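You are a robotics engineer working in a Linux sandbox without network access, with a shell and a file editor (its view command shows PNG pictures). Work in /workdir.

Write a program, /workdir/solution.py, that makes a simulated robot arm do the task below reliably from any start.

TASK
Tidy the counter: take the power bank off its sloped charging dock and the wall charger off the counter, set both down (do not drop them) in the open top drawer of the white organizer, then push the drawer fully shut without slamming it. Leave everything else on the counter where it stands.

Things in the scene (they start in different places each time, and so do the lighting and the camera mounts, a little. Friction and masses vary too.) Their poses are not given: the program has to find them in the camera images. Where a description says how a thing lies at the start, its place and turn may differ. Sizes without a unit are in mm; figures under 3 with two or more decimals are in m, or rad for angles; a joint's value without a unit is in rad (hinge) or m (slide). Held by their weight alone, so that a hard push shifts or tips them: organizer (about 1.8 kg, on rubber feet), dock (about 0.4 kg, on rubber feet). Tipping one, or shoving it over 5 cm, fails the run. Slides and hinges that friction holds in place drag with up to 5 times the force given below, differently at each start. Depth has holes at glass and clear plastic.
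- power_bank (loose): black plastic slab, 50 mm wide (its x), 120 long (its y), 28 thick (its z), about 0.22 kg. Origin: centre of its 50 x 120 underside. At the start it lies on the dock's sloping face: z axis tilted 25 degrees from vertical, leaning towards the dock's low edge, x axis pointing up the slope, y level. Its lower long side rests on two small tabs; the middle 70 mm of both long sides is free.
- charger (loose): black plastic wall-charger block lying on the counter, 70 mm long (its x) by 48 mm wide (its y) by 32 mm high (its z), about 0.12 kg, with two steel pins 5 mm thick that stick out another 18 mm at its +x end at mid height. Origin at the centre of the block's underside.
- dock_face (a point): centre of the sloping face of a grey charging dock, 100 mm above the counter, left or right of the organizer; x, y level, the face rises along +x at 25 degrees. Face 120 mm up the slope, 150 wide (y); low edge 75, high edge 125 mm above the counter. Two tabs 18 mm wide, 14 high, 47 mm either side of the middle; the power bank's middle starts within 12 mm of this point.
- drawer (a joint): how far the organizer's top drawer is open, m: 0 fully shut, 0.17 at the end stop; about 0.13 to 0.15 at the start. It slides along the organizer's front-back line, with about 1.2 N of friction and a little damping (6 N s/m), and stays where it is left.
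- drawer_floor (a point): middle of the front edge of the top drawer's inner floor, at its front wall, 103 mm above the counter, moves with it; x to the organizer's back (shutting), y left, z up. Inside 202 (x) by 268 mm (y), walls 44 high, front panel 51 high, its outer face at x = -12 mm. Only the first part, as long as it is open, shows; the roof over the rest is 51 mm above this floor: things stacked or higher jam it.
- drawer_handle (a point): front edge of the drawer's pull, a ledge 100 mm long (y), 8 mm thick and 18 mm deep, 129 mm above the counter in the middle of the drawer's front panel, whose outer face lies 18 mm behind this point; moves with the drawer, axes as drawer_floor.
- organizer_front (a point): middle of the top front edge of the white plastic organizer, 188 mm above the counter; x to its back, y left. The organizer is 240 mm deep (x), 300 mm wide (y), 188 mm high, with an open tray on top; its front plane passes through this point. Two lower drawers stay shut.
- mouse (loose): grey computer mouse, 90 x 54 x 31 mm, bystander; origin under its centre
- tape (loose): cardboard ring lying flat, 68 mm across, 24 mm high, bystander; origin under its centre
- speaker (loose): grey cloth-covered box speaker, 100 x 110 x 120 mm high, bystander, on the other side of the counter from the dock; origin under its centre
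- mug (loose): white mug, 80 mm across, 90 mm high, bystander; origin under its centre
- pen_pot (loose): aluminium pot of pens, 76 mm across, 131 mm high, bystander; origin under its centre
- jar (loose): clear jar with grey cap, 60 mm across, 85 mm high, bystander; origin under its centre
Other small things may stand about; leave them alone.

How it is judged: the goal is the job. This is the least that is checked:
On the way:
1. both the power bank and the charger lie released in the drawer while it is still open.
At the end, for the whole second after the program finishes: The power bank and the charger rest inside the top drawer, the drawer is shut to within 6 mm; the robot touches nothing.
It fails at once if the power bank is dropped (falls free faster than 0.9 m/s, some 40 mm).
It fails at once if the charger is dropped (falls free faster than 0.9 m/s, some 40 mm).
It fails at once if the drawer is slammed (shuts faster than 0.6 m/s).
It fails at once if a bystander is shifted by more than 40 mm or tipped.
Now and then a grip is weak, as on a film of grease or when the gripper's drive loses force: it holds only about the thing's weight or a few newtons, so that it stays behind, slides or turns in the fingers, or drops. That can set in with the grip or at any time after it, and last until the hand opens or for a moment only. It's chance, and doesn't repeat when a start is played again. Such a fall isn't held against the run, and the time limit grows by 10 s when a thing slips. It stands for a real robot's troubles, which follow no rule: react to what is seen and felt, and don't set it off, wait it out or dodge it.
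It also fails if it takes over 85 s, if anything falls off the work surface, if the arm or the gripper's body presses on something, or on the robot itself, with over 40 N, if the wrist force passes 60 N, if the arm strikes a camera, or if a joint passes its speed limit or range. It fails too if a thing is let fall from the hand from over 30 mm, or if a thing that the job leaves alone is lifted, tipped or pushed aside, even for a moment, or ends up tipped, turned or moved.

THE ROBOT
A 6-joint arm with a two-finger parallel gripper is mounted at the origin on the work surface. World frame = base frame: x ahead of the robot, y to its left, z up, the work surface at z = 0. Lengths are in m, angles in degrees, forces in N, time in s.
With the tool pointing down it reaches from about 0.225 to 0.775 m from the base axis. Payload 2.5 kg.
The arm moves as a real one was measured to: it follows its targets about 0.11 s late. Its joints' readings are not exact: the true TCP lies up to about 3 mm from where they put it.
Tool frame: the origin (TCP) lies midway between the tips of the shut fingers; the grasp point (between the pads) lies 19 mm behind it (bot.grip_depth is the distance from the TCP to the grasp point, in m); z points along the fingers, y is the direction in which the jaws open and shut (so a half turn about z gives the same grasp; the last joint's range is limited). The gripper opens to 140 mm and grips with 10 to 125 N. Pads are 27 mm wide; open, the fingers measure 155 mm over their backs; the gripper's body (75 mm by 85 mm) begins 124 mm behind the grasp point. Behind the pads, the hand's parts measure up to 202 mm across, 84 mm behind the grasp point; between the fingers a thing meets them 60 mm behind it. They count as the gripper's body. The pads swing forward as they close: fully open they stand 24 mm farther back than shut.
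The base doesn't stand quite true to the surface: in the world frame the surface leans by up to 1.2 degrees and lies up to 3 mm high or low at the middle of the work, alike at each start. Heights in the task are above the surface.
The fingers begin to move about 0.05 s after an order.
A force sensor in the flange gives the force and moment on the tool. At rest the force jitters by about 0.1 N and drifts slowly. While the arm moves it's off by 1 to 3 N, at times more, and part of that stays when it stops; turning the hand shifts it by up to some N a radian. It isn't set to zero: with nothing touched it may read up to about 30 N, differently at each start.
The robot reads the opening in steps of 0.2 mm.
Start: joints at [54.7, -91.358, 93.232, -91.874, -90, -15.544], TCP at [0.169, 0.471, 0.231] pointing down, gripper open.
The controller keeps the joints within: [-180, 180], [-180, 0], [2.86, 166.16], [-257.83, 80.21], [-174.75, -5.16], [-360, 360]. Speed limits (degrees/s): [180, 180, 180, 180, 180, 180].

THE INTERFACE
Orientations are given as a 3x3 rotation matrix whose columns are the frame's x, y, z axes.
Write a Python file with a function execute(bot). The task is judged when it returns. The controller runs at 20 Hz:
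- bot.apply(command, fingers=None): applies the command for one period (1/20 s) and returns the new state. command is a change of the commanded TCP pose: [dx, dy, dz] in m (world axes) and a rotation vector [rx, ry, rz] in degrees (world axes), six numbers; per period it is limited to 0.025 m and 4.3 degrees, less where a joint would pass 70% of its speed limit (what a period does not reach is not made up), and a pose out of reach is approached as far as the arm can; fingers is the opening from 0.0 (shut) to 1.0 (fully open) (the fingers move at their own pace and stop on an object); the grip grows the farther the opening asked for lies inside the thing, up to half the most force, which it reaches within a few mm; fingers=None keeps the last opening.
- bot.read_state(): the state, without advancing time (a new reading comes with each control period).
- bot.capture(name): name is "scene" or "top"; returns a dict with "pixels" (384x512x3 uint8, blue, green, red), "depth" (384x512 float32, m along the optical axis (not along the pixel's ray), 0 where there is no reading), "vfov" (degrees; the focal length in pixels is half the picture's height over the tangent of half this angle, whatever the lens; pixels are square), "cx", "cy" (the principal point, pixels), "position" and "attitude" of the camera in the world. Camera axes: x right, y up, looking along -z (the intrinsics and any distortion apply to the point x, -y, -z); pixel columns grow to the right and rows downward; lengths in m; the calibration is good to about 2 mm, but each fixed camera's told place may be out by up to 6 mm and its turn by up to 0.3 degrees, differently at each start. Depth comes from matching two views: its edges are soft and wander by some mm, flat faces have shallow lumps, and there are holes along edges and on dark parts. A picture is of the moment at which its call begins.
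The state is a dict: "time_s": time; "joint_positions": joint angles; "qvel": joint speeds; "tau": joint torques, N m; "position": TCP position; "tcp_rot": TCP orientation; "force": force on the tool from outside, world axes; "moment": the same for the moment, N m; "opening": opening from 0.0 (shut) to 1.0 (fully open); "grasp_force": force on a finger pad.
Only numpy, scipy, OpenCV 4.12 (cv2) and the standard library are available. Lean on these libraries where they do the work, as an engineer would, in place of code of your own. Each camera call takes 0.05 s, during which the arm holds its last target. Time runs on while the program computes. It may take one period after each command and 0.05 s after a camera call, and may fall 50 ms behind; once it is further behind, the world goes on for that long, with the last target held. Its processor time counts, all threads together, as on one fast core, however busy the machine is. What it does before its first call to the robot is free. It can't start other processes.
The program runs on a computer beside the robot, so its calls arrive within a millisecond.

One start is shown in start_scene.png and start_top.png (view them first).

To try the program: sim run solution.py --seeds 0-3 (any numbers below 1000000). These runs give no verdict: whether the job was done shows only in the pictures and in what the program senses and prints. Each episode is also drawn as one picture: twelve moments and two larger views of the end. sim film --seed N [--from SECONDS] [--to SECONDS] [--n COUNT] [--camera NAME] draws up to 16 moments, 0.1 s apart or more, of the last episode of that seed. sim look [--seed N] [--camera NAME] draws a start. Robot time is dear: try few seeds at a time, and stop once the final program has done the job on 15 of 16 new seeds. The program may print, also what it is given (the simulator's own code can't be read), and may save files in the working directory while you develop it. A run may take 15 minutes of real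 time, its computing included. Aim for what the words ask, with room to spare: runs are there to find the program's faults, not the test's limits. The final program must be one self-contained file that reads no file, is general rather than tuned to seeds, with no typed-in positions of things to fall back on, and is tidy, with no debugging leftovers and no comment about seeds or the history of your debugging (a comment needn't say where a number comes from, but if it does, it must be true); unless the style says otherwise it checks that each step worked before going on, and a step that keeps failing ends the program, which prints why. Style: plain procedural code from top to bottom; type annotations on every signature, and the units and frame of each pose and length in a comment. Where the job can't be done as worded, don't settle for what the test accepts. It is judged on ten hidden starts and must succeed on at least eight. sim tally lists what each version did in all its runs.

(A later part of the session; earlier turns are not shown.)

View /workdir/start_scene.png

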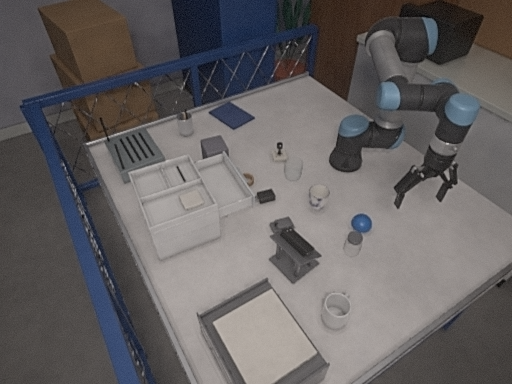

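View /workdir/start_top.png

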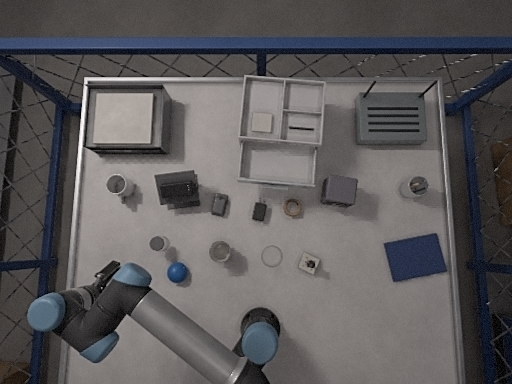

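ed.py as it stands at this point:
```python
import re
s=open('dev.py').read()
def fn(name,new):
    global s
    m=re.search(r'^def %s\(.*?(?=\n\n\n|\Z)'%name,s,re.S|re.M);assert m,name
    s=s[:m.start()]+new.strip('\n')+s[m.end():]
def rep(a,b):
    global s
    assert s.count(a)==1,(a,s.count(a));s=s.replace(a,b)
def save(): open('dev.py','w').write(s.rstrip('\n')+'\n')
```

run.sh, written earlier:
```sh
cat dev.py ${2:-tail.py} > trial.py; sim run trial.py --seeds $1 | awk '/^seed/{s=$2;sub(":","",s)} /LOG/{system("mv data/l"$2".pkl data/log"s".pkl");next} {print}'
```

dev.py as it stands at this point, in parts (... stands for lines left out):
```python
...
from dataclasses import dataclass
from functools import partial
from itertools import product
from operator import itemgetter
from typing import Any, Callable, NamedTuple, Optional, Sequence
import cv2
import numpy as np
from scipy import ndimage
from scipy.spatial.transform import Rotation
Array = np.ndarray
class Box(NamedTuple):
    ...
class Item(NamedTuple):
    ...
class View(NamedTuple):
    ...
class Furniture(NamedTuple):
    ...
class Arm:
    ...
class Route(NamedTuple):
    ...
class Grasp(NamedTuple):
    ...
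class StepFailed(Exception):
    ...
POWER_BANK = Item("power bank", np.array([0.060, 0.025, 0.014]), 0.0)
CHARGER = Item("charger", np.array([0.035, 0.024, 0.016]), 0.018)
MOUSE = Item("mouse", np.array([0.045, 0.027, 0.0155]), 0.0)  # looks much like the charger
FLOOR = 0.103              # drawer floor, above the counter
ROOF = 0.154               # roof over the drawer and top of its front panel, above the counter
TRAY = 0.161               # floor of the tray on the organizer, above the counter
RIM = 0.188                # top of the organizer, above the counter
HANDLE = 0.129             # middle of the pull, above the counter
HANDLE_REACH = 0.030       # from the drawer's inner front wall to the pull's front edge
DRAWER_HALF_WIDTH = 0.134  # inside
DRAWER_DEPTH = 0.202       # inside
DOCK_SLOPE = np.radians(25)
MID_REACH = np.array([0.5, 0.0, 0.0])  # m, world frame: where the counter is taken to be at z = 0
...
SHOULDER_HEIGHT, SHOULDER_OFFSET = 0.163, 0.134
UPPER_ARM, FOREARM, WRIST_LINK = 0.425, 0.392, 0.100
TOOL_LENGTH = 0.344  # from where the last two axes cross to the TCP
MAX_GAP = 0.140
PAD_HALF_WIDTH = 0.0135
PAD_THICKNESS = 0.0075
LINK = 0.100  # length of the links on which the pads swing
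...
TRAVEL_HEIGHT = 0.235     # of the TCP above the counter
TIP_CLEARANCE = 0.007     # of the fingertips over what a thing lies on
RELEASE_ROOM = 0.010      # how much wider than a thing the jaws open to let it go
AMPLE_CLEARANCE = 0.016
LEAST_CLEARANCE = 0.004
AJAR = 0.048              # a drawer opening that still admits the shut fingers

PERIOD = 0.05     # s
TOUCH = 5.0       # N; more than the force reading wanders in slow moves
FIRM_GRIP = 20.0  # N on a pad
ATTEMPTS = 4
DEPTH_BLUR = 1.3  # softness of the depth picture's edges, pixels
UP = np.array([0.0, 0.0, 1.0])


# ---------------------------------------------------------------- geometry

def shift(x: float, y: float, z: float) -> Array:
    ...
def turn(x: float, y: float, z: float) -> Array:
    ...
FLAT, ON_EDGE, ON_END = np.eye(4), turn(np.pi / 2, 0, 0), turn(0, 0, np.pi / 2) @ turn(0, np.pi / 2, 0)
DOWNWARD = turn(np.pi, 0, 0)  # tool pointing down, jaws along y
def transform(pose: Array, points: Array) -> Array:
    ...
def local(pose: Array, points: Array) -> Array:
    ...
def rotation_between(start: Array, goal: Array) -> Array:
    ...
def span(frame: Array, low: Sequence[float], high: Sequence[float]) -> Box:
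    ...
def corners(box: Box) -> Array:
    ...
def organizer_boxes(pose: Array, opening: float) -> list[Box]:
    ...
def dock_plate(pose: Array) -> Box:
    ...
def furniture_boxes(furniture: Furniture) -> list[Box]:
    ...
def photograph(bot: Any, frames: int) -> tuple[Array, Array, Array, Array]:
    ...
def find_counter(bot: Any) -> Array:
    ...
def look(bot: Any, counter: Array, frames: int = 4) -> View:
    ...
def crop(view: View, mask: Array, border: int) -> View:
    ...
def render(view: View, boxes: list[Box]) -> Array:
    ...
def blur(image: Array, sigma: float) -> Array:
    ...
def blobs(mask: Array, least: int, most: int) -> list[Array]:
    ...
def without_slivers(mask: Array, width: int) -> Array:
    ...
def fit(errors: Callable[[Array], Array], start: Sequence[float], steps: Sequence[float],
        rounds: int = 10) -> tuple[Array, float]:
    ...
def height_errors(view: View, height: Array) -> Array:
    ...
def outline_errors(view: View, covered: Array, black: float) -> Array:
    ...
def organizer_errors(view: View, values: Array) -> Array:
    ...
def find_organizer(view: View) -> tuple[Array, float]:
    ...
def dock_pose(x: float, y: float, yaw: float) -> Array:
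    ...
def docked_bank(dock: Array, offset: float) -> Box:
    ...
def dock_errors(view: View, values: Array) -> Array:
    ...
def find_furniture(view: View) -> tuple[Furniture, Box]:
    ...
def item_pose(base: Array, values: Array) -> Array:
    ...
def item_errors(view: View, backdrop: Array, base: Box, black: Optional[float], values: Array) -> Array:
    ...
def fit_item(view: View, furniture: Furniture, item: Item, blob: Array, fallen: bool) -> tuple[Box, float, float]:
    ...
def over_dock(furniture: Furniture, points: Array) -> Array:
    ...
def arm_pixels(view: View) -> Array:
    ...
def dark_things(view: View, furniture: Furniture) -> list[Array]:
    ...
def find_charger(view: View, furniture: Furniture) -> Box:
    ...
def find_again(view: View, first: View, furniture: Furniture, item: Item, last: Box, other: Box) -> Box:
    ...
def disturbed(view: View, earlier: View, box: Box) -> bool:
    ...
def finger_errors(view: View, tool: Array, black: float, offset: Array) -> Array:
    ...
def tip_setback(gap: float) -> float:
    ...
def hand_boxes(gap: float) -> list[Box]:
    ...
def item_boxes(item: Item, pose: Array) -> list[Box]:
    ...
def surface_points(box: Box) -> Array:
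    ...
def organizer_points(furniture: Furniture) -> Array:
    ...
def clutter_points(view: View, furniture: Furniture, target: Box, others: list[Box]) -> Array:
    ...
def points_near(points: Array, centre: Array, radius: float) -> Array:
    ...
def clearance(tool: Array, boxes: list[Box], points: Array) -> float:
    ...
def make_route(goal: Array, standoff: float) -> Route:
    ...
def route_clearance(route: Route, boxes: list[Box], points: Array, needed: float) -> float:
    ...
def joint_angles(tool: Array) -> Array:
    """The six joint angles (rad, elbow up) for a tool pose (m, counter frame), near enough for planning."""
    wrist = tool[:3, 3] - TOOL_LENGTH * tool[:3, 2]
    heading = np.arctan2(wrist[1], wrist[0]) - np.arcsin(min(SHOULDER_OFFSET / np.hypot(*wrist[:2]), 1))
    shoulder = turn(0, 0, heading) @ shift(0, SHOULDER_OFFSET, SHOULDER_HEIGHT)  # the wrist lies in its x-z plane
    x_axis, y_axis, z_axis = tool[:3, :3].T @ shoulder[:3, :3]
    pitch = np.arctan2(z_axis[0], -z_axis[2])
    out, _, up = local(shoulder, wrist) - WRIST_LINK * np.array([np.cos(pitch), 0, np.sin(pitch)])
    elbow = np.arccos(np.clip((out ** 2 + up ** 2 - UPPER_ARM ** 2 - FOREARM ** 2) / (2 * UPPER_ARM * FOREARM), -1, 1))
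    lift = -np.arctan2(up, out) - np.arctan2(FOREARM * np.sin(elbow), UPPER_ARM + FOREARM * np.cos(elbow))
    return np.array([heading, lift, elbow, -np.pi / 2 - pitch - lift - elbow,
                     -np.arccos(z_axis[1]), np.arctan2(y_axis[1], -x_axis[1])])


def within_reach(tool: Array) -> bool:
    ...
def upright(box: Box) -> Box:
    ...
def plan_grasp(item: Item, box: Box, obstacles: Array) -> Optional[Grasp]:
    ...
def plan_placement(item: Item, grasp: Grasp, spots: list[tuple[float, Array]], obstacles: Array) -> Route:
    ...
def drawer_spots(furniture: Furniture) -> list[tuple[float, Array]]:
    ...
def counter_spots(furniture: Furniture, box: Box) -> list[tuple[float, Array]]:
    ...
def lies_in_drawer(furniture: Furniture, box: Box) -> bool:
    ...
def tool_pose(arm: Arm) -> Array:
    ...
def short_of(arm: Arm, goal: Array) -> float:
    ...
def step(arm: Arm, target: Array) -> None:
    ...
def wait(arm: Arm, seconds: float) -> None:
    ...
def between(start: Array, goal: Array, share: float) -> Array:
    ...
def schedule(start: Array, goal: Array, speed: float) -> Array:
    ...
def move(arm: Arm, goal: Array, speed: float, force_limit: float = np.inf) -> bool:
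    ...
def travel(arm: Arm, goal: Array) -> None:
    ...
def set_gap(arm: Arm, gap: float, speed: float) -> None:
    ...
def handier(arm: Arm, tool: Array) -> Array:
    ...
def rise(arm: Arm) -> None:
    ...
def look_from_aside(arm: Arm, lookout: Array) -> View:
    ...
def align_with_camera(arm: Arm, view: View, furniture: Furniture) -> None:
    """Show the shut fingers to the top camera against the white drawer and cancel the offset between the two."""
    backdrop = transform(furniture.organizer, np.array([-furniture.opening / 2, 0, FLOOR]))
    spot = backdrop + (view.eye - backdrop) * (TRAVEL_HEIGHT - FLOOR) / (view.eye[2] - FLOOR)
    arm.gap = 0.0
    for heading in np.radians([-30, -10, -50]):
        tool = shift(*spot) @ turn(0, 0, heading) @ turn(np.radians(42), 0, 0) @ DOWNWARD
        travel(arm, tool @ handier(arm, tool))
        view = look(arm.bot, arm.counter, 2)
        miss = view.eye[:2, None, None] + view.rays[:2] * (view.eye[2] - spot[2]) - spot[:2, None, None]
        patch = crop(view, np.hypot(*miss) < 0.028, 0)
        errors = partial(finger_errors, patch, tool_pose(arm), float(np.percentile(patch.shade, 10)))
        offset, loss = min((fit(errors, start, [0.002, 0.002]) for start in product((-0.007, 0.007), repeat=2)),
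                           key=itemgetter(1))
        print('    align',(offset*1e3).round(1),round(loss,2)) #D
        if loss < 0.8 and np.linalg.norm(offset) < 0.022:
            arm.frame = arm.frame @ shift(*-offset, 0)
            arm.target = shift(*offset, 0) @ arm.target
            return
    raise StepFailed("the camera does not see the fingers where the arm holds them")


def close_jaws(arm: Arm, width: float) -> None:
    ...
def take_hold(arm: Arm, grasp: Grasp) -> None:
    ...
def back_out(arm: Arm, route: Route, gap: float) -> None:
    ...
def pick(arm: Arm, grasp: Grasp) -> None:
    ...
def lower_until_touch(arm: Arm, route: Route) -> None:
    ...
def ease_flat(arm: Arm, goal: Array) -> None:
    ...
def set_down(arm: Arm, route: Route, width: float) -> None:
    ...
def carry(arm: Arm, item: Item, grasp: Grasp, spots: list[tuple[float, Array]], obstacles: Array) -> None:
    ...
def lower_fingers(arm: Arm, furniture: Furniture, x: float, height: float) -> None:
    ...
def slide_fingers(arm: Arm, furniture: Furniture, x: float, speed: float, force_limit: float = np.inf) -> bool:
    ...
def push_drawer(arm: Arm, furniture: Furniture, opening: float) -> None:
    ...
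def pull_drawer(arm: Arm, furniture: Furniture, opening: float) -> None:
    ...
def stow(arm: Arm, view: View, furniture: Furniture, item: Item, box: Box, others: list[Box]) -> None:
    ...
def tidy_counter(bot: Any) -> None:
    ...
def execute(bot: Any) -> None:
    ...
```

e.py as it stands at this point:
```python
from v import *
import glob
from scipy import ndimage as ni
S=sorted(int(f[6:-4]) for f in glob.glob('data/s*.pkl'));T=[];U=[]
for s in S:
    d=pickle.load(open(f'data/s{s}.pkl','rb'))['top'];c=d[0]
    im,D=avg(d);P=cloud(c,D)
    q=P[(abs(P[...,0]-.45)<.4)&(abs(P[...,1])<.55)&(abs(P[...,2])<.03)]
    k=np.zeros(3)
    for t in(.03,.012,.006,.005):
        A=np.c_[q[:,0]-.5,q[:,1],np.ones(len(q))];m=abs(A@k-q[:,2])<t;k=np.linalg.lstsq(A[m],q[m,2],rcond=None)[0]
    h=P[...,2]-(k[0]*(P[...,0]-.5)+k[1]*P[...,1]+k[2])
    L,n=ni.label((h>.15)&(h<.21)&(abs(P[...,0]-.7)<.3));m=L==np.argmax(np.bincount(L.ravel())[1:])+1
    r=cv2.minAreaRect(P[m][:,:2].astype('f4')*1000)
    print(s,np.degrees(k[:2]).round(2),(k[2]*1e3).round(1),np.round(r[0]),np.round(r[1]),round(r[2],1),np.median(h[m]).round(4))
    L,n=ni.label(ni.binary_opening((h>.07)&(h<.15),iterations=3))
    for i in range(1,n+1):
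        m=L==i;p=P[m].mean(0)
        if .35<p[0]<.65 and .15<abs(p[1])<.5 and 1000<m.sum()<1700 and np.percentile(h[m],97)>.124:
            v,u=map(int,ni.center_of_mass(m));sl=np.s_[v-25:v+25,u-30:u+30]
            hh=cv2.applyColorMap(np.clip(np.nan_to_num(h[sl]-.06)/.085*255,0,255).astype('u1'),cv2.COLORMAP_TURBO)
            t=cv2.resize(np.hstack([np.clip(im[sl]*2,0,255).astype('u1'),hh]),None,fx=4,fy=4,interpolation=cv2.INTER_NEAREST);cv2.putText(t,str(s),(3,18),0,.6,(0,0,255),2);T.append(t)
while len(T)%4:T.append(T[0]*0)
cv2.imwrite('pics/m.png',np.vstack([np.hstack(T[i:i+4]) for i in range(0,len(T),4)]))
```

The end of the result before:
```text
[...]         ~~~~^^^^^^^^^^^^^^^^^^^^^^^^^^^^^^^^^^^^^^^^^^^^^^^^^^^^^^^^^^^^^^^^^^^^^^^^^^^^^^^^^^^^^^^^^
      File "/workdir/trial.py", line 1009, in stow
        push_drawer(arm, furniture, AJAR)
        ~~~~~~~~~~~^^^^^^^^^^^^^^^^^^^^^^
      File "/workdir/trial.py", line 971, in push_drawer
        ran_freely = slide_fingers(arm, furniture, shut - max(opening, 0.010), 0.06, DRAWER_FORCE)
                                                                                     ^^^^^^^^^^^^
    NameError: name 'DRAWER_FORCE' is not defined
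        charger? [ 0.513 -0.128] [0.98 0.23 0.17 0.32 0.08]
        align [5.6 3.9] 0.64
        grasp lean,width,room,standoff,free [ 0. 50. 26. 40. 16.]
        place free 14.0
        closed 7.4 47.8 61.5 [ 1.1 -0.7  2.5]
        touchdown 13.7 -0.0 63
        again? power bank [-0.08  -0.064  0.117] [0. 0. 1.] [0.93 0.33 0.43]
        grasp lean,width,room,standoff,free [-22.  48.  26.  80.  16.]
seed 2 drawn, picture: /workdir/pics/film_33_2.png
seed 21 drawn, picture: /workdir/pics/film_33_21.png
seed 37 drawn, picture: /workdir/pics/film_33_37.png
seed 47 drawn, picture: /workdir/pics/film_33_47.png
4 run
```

```bash
cd /workdir; python3 - <<'E'
from ed import *
rep('ATTEMPTS = 4','DRAWER_FORCE = 13.0  # N; more than the drawer drags, less than shifts the organizer\nATTEMPTS = 4')
rep('np.arctan2(y_axis[1], -x_axis[1])','np.arctan2(-x_axis[1], -y_axis[1])')
save()
E
cat > chk.py <<'E'
import sys,ast,builtins,symtable
src=open(sys.argv[1]).read();g={};exec(src,g)
def w(t):
    for x in t.get_symbols():
        if x.is_global() and x.get_name() not in g and not hasattr(builtins,x.get_name()): print('undefined',x.get_name())
    for c in t.get_children(): w(c)
w(symtable.symtable(src,'x','exec'))
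T=ast.parse(src);N=[n.name for n in T.body if isinstance(n,ast.FunctionDef)]
print('dups',{n for n in N if N.count(n)>1},'unused',[n for n in g if src.count(n)==1],len(src.splitlines()))
for n in ast.walk(T):
    if isinstance(n,ast.FunctionDef) and (n.returns is None or any(a.annotation is None for a in n.args.args)): print('annot',n.name)
E
python3 chk.py dev.py
cat > t3.py <<'E'
import pickle,sys,itertools
exec(open('dev.py').read())
class B:
    def __init__(s,C): s.i=itertools.cycle(C)
    def capture(s,n): return next(s.i)
if __name__=='__main__':
  R=[]
  for n in sys.argv[1:]:
    L,C=pickle.load(open(f'data/log{n}.pkl','rb'));b=B(C);cn=find_counter(b);v=look(b,cn);F,_=find_furniture(v);v=look(b,cn,2)
    i=next(i for i,l in enumerate(L) if l[1]>0);r=L[i-1][2];T=shift(*r['position']);T[:3,:3]=r['tcp_rot'];print(np.degrees(joint_angles(T))-r['joint_positions']);T=np.linalg.inv(cn)@T;spot=T[:3,3]
    miss = v.eye[:2, None, None] + v.rays[:2] * (v.eye[2] - spot[2]) - spot[:2, None, None]
    p=crop(v,np.hypot(*miss)<.028,0);bl=float(np.percentile(p.shade,10));e=partial(finger_errors,p,T,bl)
    o,l=min((fit(e,s,[.002,.002]) for s in product((-.007,.007),repeat=2)),key=itemgetter(1));print(o,l,bl)
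    big=crop(v,np.hypot(*miss)<.1,0).shade
    z=lambda a:cv2.resize(np.clip(a,0,255).astype('u1'),(240,240),interpolation=0)
    R.append(np.vstack([z(big*170),z(p.shade*170),z(128+20*e(o).reshape(p.shade.shape))]))
  cv2.imwrite('pics/m.png',np.hstack(R))
E
python3 t3.py 0 2 21 37 47
```

View /workdir/pics/m.png

```text
dups set() unused ['DRAWER_DEPTH', 'execute'] 1070
[-0.01125504 -0.00380738 -0.01385436  0.02721388 -0.00208147 -0.01461461]
[ 0.00473688 -0.00113456] 0.40052542090415955 0.21452145278453827
[-0.01027631 -0.00209807 -0.01480242  0.02520615 -0.00258579 -0.01295762]
[ 0.00700045 -0.0018992 ] 0.2324954718351364 0.21897810697555542
[-0.01062018 -0.00147389 -0.01541644  0.02522116 -0.00306154 -0.01314603]
[0.00504118 0.00332023] 0.24796925485134125 0.32608696818351746
[-0.00986848 -0.00230285 -0.01444743  0.0248327  -0.00230359 -0.01254614]
[ 0.00310688 -0.00240096] 0.2732226848602295 0.17454545199871063
[-0.01106469 -0.00516495 -0.01254001  0.02747424 -0.00130504 -0.01470248]
[0.00556326 0.00394748] 0.6442908048629761 0.2522222399711609
```

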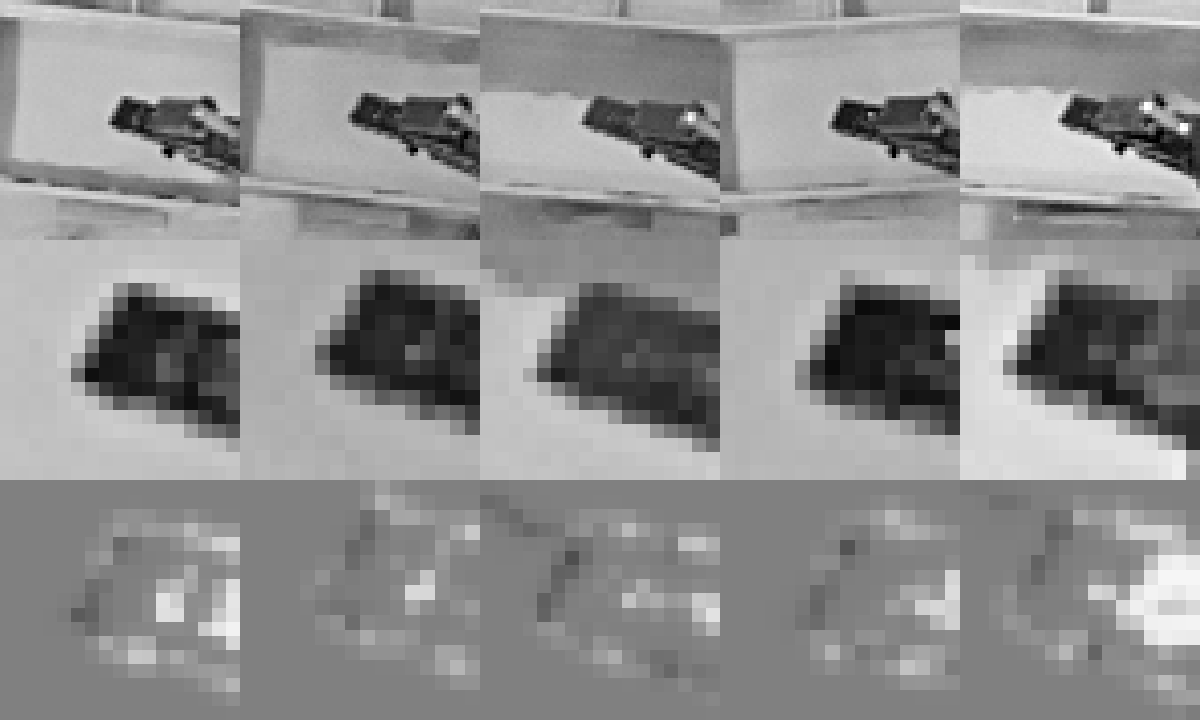

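```bash
cd /workdir; sed -i '/^DRAWER_DEPTH/d; s/np.percentile(patch.shade, 10)/np.percentile(patch.shade, 15)/' dev.py; bash run.sh 21,47,24,9,14,29
```

```text
seed 21: ran (78.69 s, 1.44 s of it while the program computed)
  peaks (forces smoothed over 0.04 s; joint_speed as a share of its limit): {'wrist_N': 24.31, 'joint_speed': 0.64}
  printed:
        charger? [0.537 0.1  ] [0.85 0.5  0.33 0.51 0.32]
        charger? [ 0.302 -0.221] [0.88 0.6  0.53 0.46 0.66]
        align [5.  2.9] 0.22
        grasp lean,width,room,standoff,free [ 0. 50. 26. 40. 16.]
        place free 14.0
        closed 7.6 47.6 61.8 [-1.  -1.3  1.7]
        touchdown 13.7 0.4 64
        again? power bank [-0.078  0.062  0.117] [0. 0. 1.] [0.99 0.28 0.29]
        grasp lean,width,room,standoff,free [-45.  48.  26.  80.   6.]
        pushed 23.8 True False -48.0
        place free 16.0
        closed 30.5 45.3 62.4 [-0.   0.3  2.6]
        touchdown 38.5 2.7 65
        again? charger [-0.236  0.005  0.016] [0. 0. 1.] [0.98 0.21 0.25]
        grasp lean,width,room,standoff,free [45. 48. 26. 40. 16.]
        place free 9.6
        closed 55.1 46.0 61.7 [-0.3 -0.4  0.6]
        touchdown 62.1 1.0 62
        again? charger [-0.035 -0.076  0.119] [0. 0. 1.] [0.94 0.28 0.37]
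        pushed 73.9 True False 1.8
        organizer [ 0.3 -0.8] -0.0012
    Done: both things are in the drawer and it is shut.
seed 47: ran (51.53 s, 1.77 s of it while the program computed)
  peaks (forces smoothed over 0.04 s; joint_speed as a share of its limit): {'wrist_N': 16.68, 'joint_speed': 0.6}
  printed:
        charger? [ 0.513 -0.128] [0.98 0.23 0.17 0.32 0.08]
        align [5.8 4.7] 0.56
        grasp lean,width,room,standoff,free [ 0. 50. 26. 40. 16.]
        place free 14.0
        closed 7.3 47.8 61.5 [ 1.5 -0.9  2. ]
        touchdown 13.7 0.0 63
        again? power bank [-0.079 -0.065  0.117] [0. 0. 1.] [0.93 0.3  0.41]
        grasp lean,width,room,standoff,free [-22.  48.  26.  80.  16.]
        pushed 23.9 True False -48.0
        place free 16.0
        closed 30.2 45.6 61.7 [ 0.9 -0.   2.8]
        touchdown 37.7 0.4 64
        again? charger [-0.181 -0.179  0.016] [0. 0. 1.] [0.91 0.17 0.31]
        again? power bank [-0.013 -0.065  0.117] [0. 0. 1.] [0.99 0.26 0.28]
        grasp lean,width,room,standoff,free [ 0. 48. 26. 40. 16.]
    Try 2 with the charger failed: there is no room to set it down.
        again? charger [-0.182 -0.179  0.016] [0. 0. 1.] [0.92 0.17 0.29]
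        grasp lean,width,room,standoff,free [ 0. 48. 26. 40. 16.]
    Try 3 with the charger failed: there is no room to set it down.
        again? charger [-0.183 -0.178  0.016] [0. 0. 1.] [0.91 0.19 0.33]
        grasp lean,width,room,standoff,free [ 0. 48. 26. 40. 16.]
    Try 4 with the charger failed: there is no room to set it down.
        again? charger [-0.181 -0.178  0.016] [0. 0. 1.] [0.93 0.19 0.3 ]
    Stopped: the charger is not in the drawer after 4 tries.
seed 24: ran (47.26 s, 1.41 s of it while the program computed)
  peaks (forces smoothed over 0.04 s; joint_speed as a share of its limit): {'wrist_N': 12.52, 'joint_speed': 0.6}
  printed:
        charger? [0.52  0.084] [0.94 0.5  0.36 0.47 0.39]
        align [-6.3  6.9] 0.36
        grasp lean,width,room,standoff,free [ 0. 50. 26. 40. 16.]
        place free 13.6
        closed 7.9 47.6 62.0 [2.1 1.4 0.3]
        touchdown 14.2 0.8 64
        again? power bank [-0.074  0.06   0.117] [0. 0. 1.] [0.88 0.27 0.46]
        grasp lean,width,room,standoff,free [-45.  48.  16.  40.  10.]
        place free 9.6
        closed 24.0 45.8 62.1 [ 0.9 -0.4  1.9]
        touchdown 30.6 1.8 63
        again? charger [-0.03  -0.058  0.119] [0. 0. 1.] [0.92 0.23 0.35]
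        pushed 42.4 True False 1.7
        organizer [-2.3 -1.1] -0.0049
    Done: both things are in the drawer and it is shut.
seed 9: ran (46.38 s, 1.18 s of it while the program computed)
  peaks (forces smoothed over 0.04 s; joint_speed as a share of its limit): {'wrist_N': 15.33, 'joint_speed': 0.65}
  printed:
        charger? [ 0.451 -0.125] [ 0.85  0.35  0.31  0.69 -0.02]
        align [6.3 0.3] 0.31
        grasp lean,width,room,standoff,free [ 0. 50. 26. 40. 16.]
        place free 14.0
        closed 7.4 47.6 61.8 [-0.  -0.9  0.7]
        touchdown 13.4 1.6 63
        again? power bank [-0.079 -0.062  0.117] [0. 0. 1.] [0.89 0.22 0.39]
        grasp lean,width,room,standoff,free [-38.  48.  26.  40.  16.]
        place free 11.6
        closed 23.6 45.8 61.3 [ 0.2 -0.2  2. ]
        touchdown 30.1 1.8 62
        again? charger [-0.042  0.062  0.119] [0. 0. 1.] [0.88 0.19 0.38]
        pushed 41.8 True False 1.7
        organizer [-1.2  0. ] -0.0024
    Done: both things are in the drawer and it is shut.
seed 14: ran (58.8 s, 1.1 s of it while the program computed)
  peaks (forces smoothed over 0.04 s; joint_speed as a share of its limit): {'wrist_N': 11.34, 'joint_speed': 0.6}
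  printed:
        charger? [ 0.421 -0.107] [0.94 0.3  0.27 0.55 0.02]
        align [-2.7  3.7] 0.29
        grasp lean,width,room,standoff,free [ 0. 50. 26. 40. 16.]
        place free 14.0
        closed 7.5 47.6 61.7 [-0.4 -0.5  2. ]
        touchdown 13.9 1.0 64
        again? power bank [-0.079  0.064  0.117] [0. 0. 1.] [0.98 0.34 0.38]
        grasp lean,width,room,standoff,free [-7. 48. 26. 80. 16.]
        place free 14.7
        closed 24.5 47.1 21.9 [ 0.6  0.4 -1.9]
    Try 1 with the charger failed: it slipped out of the fingers.
        again? charger [-0.234  0.033  0.016] [0. 0. 1.] [0.97 0.33 0.38]
        grasp lean,width,room,standoff,free [-7. 48. 26. 40. 16.]
        place free 14.7
        closed 35.4 45.8 61.6 [ 0.5 -0.6  2.3]
        touchdown 41.7 0.9 63
        again? charger [-0.065 -0.068  0.119] [0. 0. 1.] [0.92 0.65 0.77]
        pushed 53.8 True False 0.4
        organizer [-0.6  0.1] -0.0011
    Done: both things are in the drawer and it is shut.
seed 29: ran (49.65 s, 1.3 s of it while the program computed)
  peaks (forces smoothed over 0.04 s; joint_speed as a share of its limit): {'wrist_N': 15.86, 'joint_speed': 0.61}
  printed:
        charger? [0.49  0.115] [ 0.9   0.36  0.28  0.7  -0.06]
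        charger? [ 0.442 -0.164] [0.66 0.52 0.78 0.69 0.62]
        align [-1.2 -1.3] 0.23
        grasp lean,width,room,standoff,free [ 0. 50. 26. 40. 16.]
        place free 10.3
        closed 8.2 47.6 61.8 [0.4 1.1 0.9]
        touchdown 14.6 1.6 63
        again? power bank [-0.073 -0.059  0.117] [0. 0. 1.] [1.   0.23 0.23]
        grasp lean,width,room,standoff,free [-15.  48.  16.  80.   7.]
        place free 11.1
        closed 25.3 47.8 4.0 [ 0.3  0.9 -0.1]
        closed 26.7 45.6 61.9 [1.1 0.7 2. ]
        touchdown 33.2 1.7 63
        again? charger [-0.055  0.072  0.119] [0. 0. 1.] [1.   0.26 0.27]
        pushed 44.9 True False 1.7
        organizer [-0.9  0. ] -0.0007
    Done: both things are in the drawer and it is shut.
seed 9 drawn, picture: /workdir/pics/film_39_9.png
seed 14 drawn, picture: /workdir/pics/film_39_14.png
seed 21 drawn, picture: /workdir/pics/film_39_21.png
seed 24 drawn, picture: /workdir/pics/film_39_24.png
seed 29 drawn, picture: /workdir/pics/film_39_29.png
seed 47 drawn, picture: /workdir/pics/film_39_47.png
6 run
```

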